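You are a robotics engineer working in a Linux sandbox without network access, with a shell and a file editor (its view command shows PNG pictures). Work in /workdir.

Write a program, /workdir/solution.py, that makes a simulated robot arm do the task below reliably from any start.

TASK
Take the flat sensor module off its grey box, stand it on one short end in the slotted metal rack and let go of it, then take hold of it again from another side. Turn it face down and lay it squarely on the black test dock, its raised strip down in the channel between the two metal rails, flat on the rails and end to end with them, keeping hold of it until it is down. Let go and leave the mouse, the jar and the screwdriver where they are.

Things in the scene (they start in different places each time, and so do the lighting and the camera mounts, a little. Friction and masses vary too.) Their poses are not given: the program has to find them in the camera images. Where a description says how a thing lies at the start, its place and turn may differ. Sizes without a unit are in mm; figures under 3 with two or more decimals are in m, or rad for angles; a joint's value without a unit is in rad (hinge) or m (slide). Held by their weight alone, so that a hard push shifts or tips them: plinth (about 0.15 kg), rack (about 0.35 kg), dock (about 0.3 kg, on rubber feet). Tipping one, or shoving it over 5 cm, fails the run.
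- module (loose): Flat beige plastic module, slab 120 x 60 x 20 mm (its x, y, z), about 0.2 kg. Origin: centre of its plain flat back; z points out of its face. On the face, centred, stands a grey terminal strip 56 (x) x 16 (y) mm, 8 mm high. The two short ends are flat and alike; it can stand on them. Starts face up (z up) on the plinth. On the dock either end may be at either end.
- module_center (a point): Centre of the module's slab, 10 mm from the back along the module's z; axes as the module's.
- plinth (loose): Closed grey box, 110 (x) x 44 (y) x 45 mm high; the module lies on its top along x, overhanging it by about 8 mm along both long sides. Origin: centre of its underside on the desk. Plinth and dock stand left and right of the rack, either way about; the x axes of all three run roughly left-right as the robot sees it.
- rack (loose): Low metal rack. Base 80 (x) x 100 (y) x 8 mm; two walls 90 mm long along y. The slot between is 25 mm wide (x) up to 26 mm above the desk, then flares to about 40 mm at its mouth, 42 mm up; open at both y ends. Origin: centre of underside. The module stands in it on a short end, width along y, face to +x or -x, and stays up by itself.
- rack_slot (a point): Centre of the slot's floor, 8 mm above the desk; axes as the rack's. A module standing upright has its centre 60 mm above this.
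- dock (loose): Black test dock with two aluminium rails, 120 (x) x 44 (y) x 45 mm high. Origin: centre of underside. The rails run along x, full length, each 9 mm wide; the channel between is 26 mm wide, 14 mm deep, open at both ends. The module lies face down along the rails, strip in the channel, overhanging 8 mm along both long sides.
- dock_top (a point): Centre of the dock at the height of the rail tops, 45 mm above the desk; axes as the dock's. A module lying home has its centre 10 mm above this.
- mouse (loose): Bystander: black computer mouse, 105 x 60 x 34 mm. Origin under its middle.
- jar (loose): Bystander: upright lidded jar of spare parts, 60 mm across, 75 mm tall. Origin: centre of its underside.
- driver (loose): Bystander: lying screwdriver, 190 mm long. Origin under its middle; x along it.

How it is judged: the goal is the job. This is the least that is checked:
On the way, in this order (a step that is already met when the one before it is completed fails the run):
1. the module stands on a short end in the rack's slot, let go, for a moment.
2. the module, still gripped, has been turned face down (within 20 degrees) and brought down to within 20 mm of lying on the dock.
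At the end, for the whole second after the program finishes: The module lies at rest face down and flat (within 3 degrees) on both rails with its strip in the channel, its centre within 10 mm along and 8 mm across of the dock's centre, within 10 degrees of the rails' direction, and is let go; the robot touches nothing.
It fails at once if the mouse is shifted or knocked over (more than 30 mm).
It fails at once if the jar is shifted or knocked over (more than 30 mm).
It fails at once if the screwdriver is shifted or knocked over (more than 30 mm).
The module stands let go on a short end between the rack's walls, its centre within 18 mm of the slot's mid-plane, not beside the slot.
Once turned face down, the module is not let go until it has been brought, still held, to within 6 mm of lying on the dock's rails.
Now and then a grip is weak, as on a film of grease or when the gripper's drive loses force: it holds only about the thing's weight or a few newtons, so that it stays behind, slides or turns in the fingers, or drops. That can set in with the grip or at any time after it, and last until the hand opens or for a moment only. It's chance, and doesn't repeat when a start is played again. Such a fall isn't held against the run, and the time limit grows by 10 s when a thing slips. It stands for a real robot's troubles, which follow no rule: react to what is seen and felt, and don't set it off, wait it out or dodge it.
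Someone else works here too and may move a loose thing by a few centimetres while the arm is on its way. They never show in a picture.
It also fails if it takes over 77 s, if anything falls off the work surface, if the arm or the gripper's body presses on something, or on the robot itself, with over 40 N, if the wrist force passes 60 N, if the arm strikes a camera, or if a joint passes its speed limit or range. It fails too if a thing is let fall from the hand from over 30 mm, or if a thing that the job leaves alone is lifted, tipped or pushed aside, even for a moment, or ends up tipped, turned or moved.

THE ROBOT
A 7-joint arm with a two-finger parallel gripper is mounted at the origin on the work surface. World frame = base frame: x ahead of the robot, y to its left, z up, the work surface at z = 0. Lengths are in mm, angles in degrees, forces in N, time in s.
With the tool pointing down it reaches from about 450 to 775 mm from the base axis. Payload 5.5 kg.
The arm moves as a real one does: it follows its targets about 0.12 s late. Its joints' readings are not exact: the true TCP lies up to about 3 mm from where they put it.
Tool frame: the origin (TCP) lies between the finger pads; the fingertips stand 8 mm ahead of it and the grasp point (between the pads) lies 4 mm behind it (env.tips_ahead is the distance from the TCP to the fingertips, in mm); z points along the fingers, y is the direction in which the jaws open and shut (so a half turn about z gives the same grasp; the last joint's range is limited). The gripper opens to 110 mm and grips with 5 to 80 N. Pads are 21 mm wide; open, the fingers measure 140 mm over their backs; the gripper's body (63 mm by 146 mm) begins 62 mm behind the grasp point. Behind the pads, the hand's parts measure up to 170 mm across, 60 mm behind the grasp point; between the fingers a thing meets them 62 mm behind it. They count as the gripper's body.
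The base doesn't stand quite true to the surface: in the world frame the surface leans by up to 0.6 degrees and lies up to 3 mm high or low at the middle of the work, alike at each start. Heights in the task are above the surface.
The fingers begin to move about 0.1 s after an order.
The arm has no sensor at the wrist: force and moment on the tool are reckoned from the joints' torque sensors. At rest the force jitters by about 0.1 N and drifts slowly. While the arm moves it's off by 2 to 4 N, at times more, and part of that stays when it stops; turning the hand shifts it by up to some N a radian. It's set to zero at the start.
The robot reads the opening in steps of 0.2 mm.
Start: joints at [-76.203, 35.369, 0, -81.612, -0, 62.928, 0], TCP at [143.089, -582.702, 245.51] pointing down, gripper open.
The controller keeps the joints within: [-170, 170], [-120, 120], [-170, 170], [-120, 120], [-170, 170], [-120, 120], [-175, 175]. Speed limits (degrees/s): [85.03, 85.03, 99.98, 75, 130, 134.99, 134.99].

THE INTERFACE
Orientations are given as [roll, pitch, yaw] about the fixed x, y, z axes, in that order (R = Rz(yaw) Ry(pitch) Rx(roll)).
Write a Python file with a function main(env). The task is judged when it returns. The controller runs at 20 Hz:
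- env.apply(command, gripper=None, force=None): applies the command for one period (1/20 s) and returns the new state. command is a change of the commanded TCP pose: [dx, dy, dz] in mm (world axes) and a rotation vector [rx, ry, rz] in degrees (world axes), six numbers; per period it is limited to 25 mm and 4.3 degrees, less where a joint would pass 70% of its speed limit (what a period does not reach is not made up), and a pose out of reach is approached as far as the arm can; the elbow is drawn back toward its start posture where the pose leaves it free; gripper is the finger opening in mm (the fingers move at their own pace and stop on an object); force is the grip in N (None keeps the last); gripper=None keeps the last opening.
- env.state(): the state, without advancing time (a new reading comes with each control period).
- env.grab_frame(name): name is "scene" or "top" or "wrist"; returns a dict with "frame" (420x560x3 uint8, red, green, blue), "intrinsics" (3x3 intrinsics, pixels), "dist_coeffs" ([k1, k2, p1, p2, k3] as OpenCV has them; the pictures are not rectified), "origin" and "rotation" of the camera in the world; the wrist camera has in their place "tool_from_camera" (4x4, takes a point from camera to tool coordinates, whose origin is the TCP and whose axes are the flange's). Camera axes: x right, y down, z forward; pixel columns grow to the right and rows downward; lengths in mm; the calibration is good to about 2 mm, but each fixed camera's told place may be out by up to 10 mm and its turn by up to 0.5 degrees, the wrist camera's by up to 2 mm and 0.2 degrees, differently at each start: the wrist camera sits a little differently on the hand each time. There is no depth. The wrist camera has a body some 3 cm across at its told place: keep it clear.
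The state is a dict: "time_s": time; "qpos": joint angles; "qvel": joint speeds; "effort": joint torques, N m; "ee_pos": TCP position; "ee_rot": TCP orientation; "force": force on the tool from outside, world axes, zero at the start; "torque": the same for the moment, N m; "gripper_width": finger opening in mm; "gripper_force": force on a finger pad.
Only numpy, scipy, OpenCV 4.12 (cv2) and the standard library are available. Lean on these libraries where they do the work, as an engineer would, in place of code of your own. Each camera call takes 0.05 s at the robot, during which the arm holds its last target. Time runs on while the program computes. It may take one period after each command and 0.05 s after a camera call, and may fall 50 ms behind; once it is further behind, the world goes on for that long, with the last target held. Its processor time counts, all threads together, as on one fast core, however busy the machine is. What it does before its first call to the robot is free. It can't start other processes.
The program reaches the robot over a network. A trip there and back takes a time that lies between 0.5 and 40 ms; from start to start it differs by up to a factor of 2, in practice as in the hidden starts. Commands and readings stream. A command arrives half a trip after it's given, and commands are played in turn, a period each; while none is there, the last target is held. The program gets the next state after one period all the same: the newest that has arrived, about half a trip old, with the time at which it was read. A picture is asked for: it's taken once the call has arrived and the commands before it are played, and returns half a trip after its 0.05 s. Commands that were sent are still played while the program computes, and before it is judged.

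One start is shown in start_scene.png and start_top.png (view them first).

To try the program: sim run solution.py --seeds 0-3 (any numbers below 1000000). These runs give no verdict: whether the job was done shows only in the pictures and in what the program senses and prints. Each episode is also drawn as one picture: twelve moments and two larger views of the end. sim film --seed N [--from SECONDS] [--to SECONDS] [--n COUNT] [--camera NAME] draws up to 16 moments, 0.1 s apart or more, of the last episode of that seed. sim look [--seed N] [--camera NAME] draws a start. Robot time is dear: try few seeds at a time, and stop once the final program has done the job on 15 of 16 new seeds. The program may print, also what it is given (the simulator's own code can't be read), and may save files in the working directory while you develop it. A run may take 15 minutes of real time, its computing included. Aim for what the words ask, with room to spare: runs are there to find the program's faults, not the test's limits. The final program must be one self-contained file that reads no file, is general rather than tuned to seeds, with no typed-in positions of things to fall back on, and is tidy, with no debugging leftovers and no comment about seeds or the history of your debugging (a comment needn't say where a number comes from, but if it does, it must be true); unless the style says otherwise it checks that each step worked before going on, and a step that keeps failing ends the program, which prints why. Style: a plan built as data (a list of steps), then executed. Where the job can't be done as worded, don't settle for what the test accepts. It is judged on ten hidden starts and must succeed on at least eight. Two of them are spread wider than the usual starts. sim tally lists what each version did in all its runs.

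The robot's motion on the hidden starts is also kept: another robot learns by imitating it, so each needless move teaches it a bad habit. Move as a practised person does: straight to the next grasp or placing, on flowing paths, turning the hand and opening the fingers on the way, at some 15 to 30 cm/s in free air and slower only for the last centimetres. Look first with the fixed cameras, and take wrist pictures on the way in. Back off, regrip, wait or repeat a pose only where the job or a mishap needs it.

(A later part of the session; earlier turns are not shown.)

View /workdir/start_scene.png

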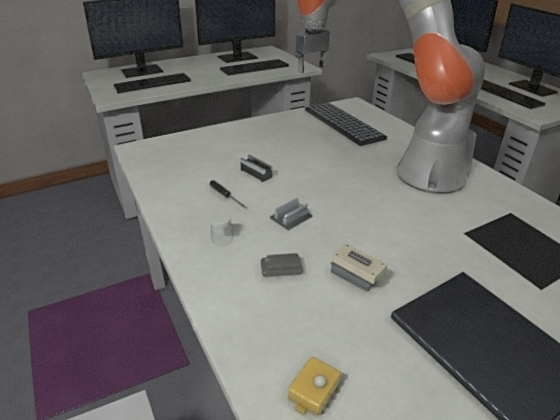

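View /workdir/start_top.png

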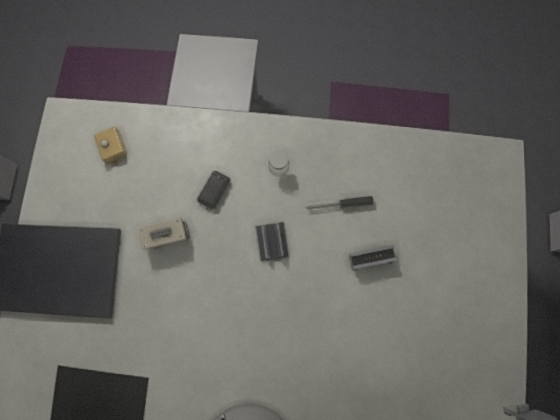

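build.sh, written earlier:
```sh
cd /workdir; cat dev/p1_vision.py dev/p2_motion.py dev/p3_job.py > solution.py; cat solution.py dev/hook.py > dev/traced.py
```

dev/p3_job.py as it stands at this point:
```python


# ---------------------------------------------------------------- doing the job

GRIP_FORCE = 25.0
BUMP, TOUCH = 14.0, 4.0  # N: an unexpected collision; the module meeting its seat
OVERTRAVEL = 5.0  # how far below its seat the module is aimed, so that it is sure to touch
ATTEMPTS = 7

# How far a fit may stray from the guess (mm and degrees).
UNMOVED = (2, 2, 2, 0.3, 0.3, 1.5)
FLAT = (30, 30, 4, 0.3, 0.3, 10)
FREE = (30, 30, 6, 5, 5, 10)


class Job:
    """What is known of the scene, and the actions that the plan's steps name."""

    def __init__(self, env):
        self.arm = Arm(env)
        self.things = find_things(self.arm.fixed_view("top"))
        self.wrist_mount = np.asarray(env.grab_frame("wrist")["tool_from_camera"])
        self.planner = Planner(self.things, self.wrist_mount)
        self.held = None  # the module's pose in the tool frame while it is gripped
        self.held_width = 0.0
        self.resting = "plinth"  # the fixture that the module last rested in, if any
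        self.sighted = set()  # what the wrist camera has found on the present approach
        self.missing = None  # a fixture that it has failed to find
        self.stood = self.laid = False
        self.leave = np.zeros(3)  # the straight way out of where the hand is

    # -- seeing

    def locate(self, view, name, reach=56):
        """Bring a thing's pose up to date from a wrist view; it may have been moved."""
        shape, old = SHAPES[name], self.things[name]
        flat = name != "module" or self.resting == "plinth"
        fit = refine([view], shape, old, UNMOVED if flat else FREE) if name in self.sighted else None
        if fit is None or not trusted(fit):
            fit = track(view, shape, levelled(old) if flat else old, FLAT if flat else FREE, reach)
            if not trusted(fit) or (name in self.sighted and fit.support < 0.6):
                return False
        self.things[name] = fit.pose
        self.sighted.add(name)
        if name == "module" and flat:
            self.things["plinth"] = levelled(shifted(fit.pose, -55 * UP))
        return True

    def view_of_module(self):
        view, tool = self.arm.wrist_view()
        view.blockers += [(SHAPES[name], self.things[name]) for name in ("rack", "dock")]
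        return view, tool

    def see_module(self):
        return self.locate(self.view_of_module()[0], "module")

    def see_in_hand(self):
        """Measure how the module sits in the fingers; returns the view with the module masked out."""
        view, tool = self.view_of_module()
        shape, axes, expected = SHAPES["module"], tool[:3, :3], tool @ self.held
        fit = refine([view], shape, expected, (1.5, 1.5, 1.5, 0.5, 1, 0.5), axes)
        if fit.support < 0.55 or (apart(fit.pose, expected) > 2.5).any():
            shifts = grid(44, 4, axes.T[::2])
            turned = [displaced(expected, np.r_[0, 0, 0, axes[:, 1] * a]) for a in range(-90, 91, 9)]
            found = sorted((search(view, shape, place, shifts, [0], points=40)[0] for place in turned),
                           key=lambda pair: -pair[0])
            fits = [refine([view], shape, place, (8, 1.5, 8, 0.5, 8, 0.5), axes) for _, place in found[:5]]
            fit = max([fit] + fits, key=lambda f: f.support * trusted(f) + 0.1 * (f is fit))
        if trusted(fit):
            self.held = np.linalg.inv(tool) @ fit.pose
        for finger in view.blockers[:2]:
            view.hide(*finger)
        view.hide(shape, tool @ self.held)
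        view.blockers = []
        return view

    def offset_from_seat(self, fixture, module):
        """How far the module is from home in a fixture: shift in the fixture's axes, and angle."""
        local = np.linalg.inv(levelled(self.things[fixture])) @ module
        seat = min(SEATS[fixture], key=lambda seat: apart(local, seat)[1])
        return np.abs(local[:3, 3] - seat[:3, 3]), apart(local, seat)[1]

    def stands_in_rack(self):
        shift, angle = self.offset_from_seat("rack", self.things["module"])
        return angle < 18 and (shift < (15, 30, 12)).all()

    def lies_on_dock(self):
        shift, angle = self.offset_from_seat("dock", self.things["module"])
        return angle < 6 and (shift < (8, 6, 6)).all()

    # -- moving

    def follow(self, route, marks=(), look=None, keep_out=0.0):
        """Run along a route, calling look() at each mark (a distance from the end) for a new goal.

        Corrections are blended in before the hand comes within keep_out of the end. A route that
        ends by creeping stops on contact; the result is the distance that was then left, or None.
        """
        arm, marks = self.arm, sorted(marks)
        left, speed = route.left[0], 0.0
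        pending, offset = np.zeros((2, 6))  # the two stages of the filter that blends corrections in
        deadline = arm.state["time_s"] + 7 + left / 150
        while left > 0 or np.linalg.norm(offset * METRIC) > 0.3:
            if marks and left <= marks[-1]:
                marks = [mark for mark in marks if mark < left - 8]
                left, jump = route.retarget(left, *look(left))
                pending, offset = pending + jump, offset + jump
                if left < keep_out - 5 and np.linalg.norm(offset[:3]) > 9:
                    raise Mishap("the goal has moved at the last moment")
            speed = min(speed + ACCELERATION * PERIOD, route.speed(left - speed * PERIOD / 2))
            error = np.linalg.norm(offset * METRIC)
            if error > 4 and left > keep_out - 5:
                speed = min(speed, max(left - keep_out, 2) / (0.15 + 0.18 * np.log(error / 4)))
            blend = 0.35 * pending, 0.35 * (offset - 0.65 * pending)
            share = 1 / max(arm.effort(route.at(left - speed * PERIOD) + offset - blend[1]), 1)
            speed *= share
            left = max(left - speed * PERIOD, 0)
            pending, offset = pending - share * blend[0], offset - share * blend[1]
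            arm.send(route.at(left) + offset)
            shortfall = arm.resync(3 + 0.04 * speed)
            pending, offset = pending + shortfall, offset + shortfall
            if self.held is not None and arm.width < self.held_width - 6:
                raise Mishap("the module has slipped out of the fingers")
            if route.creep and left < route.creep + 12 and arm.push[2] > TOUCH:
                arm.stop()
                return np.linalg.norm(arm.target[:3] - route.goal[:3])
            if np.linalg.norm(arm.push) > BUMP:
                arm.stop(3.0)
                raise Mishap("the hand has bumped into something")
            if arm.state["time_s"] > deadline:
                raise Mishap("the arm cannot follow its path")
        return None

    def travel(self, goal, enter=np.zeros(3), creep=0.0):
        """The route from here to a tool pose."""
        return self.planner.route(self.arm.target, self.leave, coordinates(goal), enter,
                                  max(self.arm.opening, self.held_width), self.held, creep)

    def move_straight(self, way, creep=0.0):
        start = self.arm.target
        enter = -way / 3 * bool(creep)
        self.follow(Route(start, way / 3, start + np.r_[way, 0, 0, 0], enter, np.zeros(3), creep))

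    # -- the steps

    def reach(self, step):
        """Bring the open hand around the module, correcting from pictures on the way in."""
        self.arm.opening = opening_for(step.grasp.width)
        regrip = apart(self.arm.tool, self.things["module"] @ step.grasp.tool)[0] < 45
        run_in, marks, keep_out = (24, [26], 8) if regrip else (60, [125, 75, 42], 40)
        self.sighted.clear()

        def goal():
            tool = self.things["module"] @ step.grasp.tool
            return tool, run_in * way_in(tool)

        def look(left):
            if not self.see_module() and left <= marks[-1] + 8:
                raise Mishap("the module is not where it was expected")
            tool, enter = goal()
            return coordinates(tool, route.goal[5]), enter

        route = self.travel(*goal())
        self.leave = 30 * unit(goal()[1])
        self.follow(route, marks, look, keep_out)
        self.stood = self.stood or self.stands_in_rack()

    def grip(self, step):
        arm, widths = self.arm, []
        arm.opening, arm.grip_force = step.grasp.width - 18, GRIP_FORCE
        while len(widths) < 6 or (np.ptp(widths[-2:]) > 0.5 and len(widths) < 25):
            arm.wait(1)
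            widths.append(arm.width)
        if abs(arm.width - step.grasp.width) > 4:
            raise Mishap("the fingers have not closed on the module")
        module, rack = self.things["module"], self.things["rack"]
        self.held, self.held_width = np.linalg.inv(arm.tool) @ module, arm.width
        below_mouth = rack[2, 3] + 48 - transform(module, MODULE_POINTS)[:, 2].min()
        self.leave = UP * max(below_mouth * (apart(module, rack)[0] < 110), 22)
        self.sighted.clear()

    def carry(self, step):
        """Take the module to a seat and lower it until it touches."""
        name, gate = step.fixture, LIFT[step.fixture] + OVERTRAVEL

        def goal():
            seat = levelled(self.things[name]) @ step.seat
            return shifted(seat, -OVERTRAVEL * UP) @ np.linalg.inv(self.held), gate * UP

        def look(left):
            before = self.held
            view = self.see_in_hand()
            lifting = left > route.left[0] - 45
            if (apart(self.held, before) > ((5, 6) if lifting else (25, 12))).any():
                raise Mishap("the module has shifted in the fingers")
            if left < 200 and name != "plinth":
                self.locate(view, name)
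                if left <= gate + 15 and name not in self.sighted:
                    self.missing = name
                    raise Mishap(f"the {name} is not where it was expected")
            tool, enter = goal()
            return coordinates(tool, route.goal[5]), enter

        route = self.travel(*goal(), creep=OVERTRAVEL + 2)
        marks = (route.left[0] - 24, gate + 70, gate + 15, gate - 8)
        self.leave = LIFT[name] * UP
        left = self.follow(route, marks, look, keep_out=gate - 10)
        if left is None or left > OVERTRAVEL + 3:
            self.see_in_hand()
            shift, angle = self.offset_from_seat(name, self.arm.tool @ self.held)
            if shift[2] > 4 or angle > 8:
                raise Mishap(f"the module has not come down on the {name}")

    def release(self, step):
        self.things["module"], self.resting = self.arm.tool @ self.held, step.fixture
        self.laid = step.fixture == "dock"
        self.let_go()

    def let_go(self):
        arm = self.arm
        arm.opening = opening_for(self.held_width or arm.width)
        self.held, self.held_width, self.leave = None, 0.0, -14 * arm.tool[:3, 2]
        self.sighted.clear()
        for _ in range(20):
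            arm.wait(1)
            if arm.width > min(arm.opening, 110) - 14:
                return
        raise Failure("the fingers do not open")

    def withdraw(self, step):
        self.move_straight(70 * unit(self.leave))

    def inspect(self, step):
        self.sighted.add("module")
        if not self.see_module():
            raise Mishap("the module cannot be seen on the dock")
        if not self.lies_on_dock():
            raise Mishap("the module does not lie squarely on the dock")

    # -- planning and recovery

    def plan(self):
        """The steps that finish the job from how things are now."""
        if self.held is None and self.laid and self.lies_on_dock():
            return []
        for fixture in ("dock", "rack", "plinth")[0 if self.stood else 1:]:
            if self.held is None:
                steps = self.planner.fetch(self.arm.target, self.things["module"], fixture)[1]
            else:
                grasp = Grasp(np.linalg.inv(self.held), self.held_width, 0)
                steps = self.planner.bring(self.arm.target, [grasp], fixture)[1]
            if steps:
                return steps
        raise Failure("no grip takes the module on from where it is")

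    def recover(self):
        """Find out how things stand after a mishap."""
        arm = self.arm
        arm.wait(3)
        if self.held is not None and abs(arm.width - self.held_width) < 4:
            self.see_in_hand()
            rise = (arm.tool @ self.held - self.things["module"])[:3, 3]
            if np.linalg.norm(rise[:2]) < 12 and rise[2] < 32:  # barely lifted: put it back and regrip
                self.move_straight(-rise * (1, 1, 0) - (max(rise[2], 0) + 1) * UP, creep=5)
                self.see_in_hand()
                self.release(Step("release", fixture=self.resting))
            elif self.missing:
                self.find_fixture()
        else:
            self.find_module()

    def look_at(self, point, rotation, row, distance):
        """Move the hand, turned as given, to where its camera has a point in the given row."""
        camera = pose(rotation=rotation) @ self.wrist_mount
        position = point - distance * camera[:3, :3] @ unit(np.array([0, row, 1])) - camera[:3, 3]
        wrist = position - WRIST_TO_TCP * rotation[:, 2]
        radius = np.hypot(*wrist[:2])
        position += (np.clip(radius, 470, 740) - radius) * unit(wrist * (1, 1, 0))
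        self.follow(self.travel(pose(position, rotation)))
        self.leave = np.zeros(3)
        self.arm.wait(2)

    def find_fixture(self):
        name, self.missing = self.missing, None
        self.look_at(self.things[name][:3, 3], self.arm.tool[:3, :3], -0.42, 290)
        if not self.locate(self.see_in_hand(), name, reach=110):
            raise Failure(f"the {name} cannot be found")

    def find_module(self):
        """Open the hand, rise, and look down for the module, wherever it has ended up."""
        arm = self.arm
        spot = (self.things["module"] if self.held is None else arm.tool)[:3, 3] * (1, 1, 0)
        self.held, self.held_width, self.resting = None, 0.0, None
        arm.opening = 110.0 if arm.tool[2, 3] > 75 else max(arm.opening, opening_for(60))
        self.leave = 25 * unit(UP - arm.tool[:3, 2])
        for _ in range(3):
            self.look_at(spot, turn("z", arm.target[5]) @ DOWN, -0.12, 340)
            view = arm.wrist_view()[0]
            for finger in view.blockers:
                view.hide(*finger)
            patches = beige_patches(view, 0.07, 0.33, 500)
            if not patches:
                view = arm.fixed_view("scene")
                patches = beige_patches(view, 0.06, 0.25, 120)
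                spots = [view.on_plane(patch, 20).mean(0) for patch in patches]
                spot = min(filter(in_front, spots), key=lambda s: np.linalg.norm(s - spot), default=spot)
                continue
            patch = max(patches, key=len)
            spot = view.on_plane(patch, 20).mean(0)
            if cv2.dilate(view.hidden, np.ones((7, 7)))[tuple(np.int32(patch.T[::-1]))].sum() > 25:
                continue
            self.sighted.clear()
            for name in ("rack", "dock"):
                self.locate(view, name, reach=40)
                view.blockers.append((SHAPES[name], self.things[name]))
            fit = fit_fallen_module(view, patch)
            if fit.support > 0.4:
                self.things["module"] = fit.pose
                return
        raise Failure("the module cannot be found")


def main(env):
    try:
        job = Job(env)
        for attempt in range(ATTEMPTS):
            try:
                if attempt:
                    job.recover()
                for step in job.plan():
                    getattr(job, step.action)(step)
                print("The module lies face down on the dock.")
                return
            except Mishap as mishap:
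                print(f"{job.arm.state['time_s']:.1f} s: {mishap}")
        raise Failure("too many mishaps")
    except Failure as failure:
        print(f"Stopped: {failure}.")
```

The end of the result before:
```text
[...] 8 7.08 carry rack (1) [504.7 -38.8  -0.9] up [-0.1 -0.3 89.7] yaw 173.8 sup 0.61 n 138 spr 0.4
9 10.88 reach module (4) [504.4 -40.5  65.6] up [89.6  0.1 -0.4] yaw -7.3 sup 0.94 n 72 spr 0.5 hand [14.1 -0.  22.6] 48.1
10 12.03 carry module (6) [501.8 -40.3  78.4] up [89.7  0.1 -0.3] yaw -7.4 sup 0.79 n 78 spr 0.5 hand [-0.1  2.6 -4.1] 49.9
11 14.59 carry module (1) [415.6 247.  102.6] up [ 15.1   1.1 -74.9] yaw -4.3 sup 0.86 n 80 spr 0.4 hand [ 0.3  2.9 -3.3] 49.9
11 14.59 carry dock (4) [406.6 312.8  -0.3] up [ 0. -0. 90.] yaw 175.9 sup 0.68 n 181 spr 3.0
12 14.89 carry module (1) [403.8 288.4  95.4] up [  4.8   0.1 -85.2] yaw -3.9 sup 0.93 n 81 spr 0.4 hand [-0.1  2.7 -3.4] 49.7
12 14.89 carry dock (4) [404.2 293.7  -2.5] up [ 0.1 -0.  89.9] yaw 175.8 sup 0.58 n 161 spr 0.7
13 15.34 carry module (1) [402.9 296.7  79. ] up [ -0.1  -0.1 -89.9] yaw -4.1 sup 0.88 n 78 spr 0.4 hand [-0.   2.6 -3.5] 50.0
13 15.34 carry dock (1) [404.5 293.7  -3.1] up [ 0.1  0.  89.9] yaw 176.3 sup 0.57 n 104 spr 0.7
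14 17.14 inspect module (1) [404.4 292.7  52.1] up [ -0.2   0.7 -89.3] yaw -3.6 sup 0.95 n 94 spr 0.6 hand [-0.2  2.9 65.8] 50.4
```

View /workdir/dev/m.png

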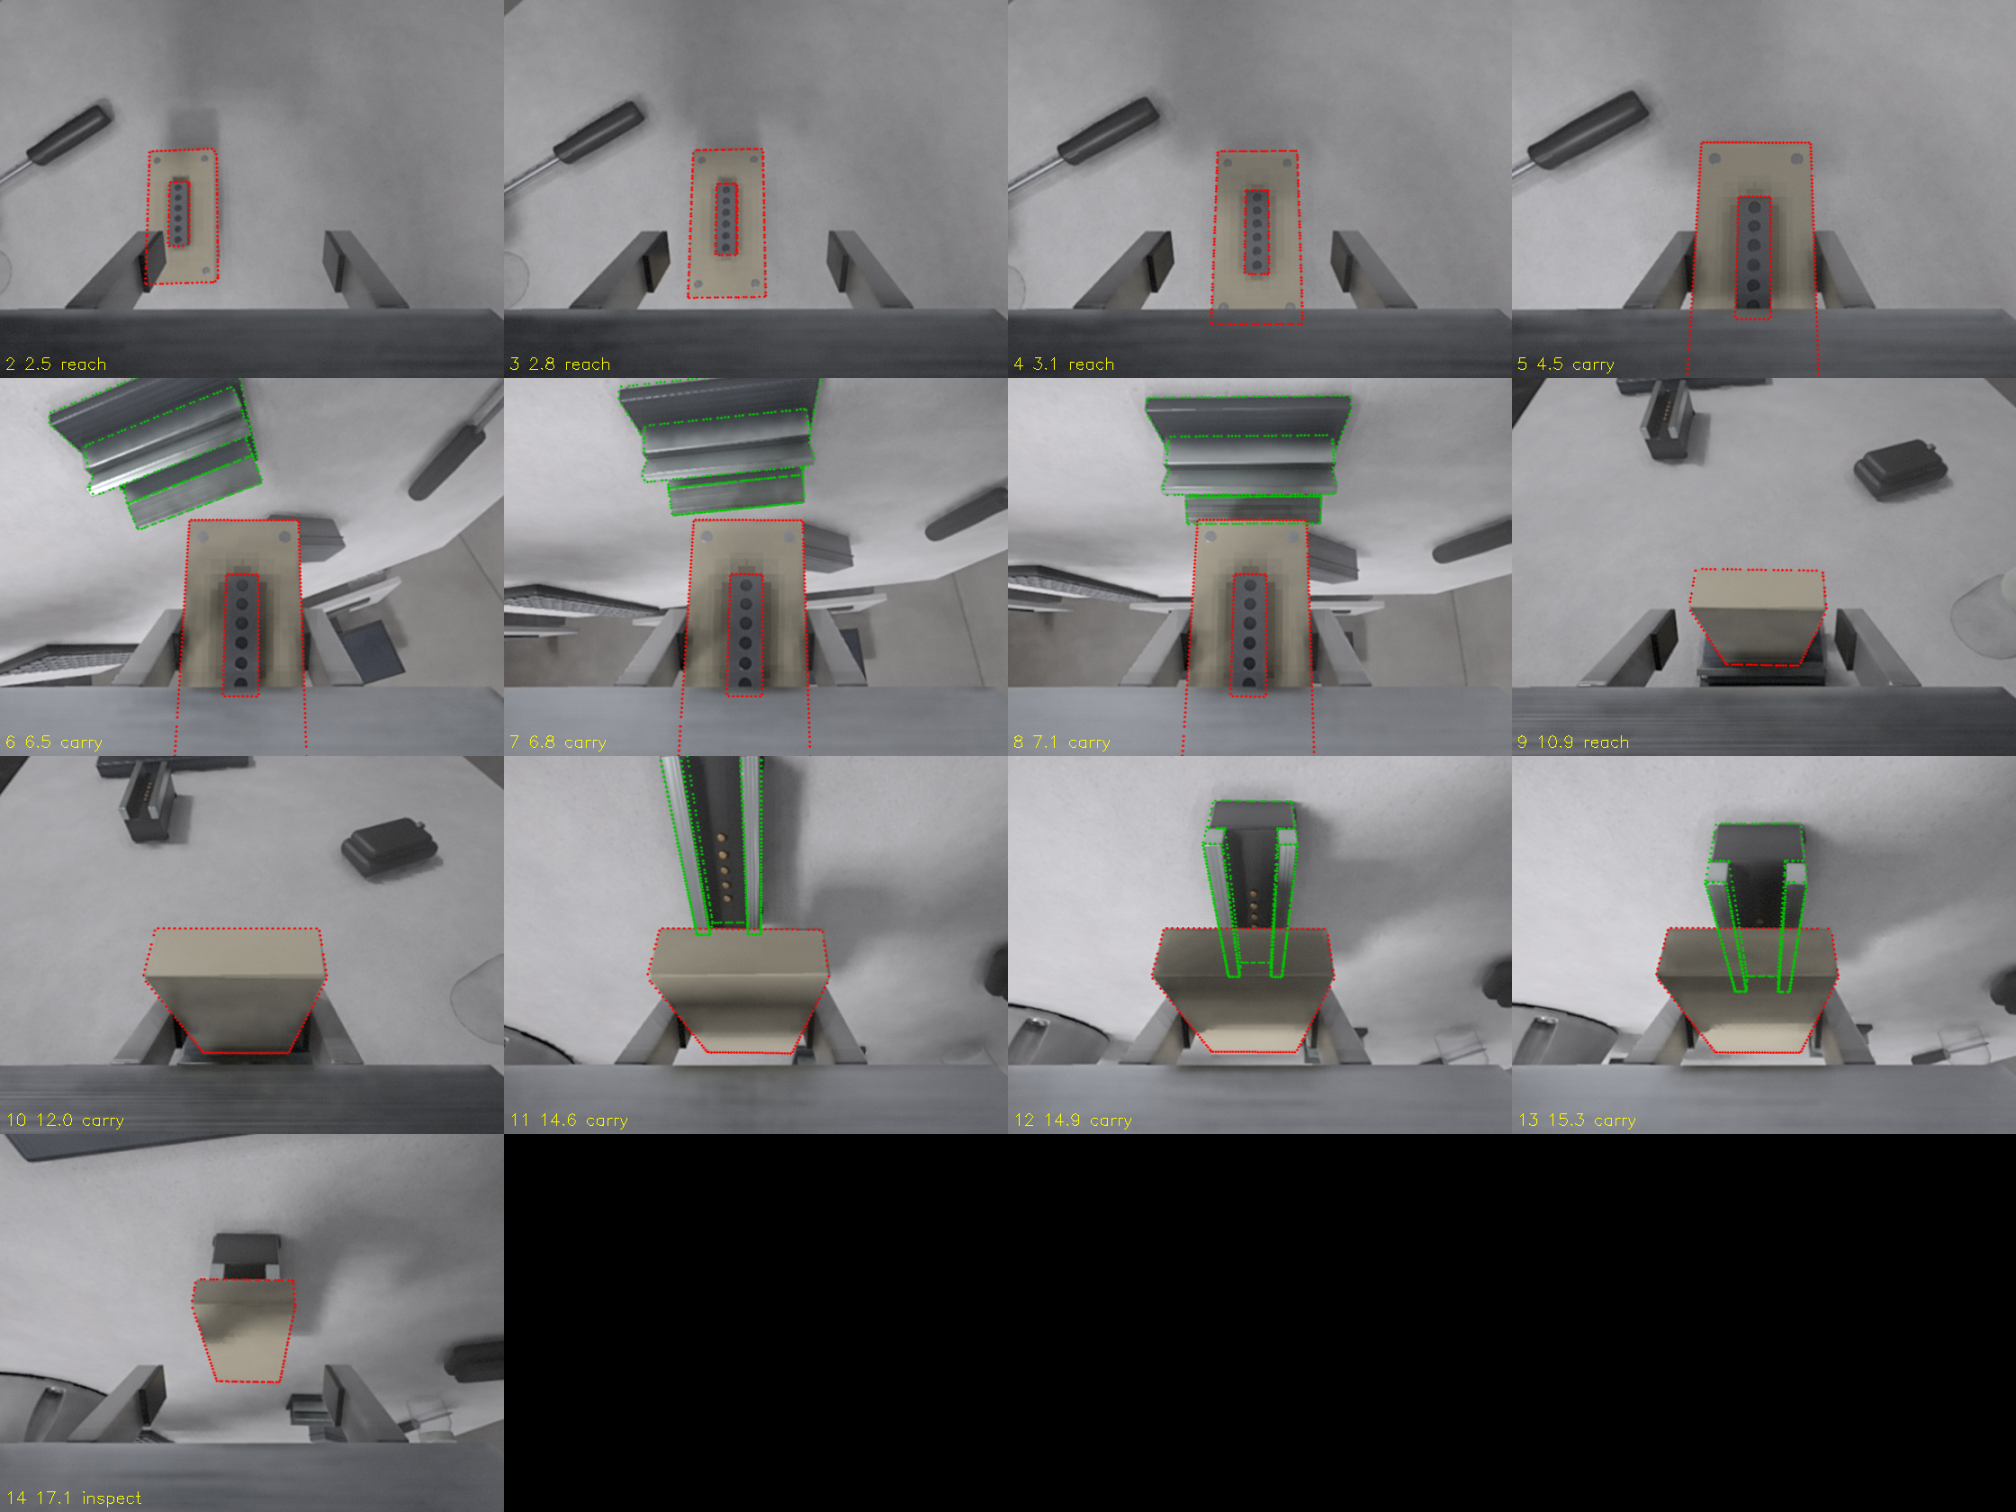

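```bash
cd /workdir; python3 - <<'E'
s=open('dev/p3_job.py').read()
s=s.replace('''        self.held_width = 0.0
        self.resting = "plinth"''','''        self.held_width = 0.0
        self.skew = 0.0  # how far off centre the camera sees what the fingers have centred
        self.resting = "plinth"''')
s=s.replace('''            tool = self.things["module"] @ step.grasp.tool
            return''','''            tool = self.things["module"] @ step.grasp.tool @ pose((0, -self.skew, 0))
            return''')
s=s.replace('''        self.laid = step.fixture == "dock"
''','''        self.skew, self.laid = np.clip(self.held[1, 3], -3, 3), step.fixture == "dock"
''')
open('dev/p3_job.py','w').write(s)
E
sh dev/build.sh; python3 dev/show.py 3 s 5.1 6.0; sim run dev/traced.py --seeds 2-7
```

```text
5.10 [533.1 183.4  50.6] cmd [-1.8 -3.8 -8.7 -0.  -0.  -0. ] F [ 1.6 -4.8 -5.4] w 92.0 gf 0.0 92
5.15 [532.8 182.8  49.1] cmd [ -2.3  -5.3 -12.1  -0.   -0.   -0. ] F [ 1.3 -5.1 -5.3] w 92.0 gf 0.0 92
5.20 [532.6 182.3  48.1] cmd [-0.4 -0.8 -1.7 -0.  -0.  -0. ] F [ 1.  -5.3 -4.8] w 92.0 gf 0.0 92
5.25 [532.5 182.1  47.5] cmd [0. 0. 0. 0. 0. 0.] F [ 1.3 -5.6 -4.6] w 92.0 gf 0.0 42
5.30 [532.5 182.   47.3] cmd [0. 0. 0. 0. 0. 0.] F [ 1.9 -4.8 -4.7] w 92.0 gf 0.0 42
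5.35 [532.5 181.9  47.2] cmd [0. 0. 0. 0. 0. 0.] F [ 1.8 -4.6 -4.3] w 83.0 gf 0.0 42
5.40 [532.5 181.9  47.1] cmd [0. 0. 0. 0. 0. 0.] F [ 1.7 -4.7 -4.6] w 66.1 gf 0.0 42
5.45 [532.4 181.9  47.2] cmd [0. 0. 0. 0. 0. 0.] F [ 1.3 -5.  -3.4] w 60.0 gf 25.0 42
5.50 [532.4 181.9  47.1] cmd [0. 0. 0. 0. 0. 0.] F [ 1.2 -5.1 -3.6] w 60.0 gf 25.0 42
5.55 [532.4 181.9  47.2] cmd [ 0.  0. 40.  0.  0.  0.] F [ 1.6 -5.3 -6.3] w 60.0 gf 25.0 42
5.60 [532.4 181.9  47.8] cmd [ 0.  0. 80. -0. -0. -0.] F [ 1.3 -4.9 -8.7] w 60.0 gf 25.0 42
5.65 [532.3 181.9  49.9] cmd [  0.   0. 120.   0.   0.   0.] F [ 1.2 -4.9 -9.7] w 59.8 gf 25.0 42
5.70 [532.3 181.8  53.7] cmd [  0.    0.  119.6  -0.   -0.   -0. ] F [  2.3  -5.4 -10.5] w 59.8 gf 25.0 42
5.75 [532.4 181.9  58.7] cmd [ 0.   0.  68.9  0.   0.  -0. ] F [ 2.7 -4.2 -7.4] w 59.8 gf 25.0 42
5.80 [532.5 181.9  63.5] cmd [  1.5 -10.3  53.    5.4   0.7   0.7] F [ 1.6 -3.3 -7.8] w 59.8 gf 25.0 42
5.90 [532.7 181.5  69.5] cmd [  5.5 -37.2  56.1  18.8   2.3   2.8] F [ 2.7 -4.1 -8.2] w 59.8 gf 25.0 42
5.95 [532.6 180.9  71.3] cmd [  8.5 -57.1  59.   28.9   3.3   4.4] F [  2.6  -2.9 -10.2] w 59.8 gf 25.0 42
6.00 [532.8 179.2  73.6] cmd [ 11.2 -75.6  64.   38.2   4.2   6.1] F [ 2.5 -1.2 -9.9] w 59.8 gf 25.0 42
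seed 2: ran (18.9 s, 0.42 s of it while the program computed)
  peaks (forces smoothed over 0.04 s; joint_speed as a share of its limit): {'wrist_N': 13.91, 'joint_speed': 0.64}; upsets: ['rack was moved 19 mm at 3.6 s']
  printed:
    The module lies face down on the dock.
    log 7 plan@0.0 reach@0.0 grip@5.8 carry@6.1 release@9.8 reach@10.0 grip@12.7 carry@13.0 release@16.7 withdraw@16.9 inspect@17.6
seed 3: ran (18.75 s, 0.47 s of it while the program computed)
  peaks (forces smoothed over 0.04 s; joint_speed as a share of its limit): {'wrist_N': 10.82, 'joint_speed': 0.68}; upsets: ['rack was moved 25 mm at 5.4 s']
  printed:
    The module lies face down on the dock.
    log 5 plan@0.0 reach@0.0 grip@4.5 carry@4.8 release@9.2 reach@9.4 grip@12.3 carry@12.6 release@16.6 withdraw@16.8 inspect@17.4
seed 4: ran (20.87 s, 0.37 s of it while the program computed)
  peaks (forces smoothed over 0.04 s; joint_speed as a share of its limit): {'wrist_N': 18.49, 'joint_speed': 0.63}
  printed:
    15.4 s: the dock is not where it was expected
    The module lies face down on the dock.
    log 6 plan@0.0 reach@0.0 grip@5.7 carry@6.0 release@9.9 reach@10.1 grip@12.8 carry@13.1 recover@15.4 plan@16.6 carry@16.6 release@18.7 withdraw@18.9 inspect@19.5
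seed 5: ran (18.09 s, 0.36 s of it while the program computed)
  peaks (forces smoothed over 0.04 s; joint_speed as a share of its limit): {'wrist_N': 16.21, 'joint_speed': 0.69}
  printed:
    The module lies face down on the dock.
    log 4 plan@0.0 reach@0.0 grip@4.4 carry@4.7 release@8.6 reach@8.8 grip@11.6 carry@11.9 release@15.9 withdraw@16.1 inspect@16.7
seed 6: ran (19.7 s, 0.12 s of it while the program computed)
  peaks (forces smoothed over 0.04 s; joint_speed as a share of its limit): {'wrist_N': 11.52, 'joint_speed': 0.69}
  printed:
    The module lies face down on the dock.
    log 9 plan@0.0 reach@0.0 grip@5.0 carry@5.3 release@9.7 reach@9.9 grip@13.4 carry@13.7 release@17.5 withdraw@17.7 inspect@18.4
seed 7: ran (17.4 s, 0.46 s of it while the program computed)
  peaks (forces smoothed over 0.04 s; joint_speed as a share of its limit): {'wrist_N': 13.92, 'joint_speed': 0.62}
  printed:
    The module lies face down on the dock.
    log 8 plan@0.0 reach@0.0 grip@4.0 carry@4.3 release@8.1 reach@8.3 grip@11.3 carry@11.6 release@15.2 withdraw@15.4 inspect@16.0
seed 2 drawn, picture: /workdir/pics/film_11_2.png
seed 3 drawn, picture: /workdir/pics/film_11_3.png
seed 4 drawn, picture: /workdir/pics/film_11_4.png
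seed 5 drawn, picture: /workdir/pics/film_11_5.png
seed 6 drawn, picture: /workdir/pics/film_11_6.png
seed 7 drawn, picture: /workdir/pics/film_11_7.png
6 run
```

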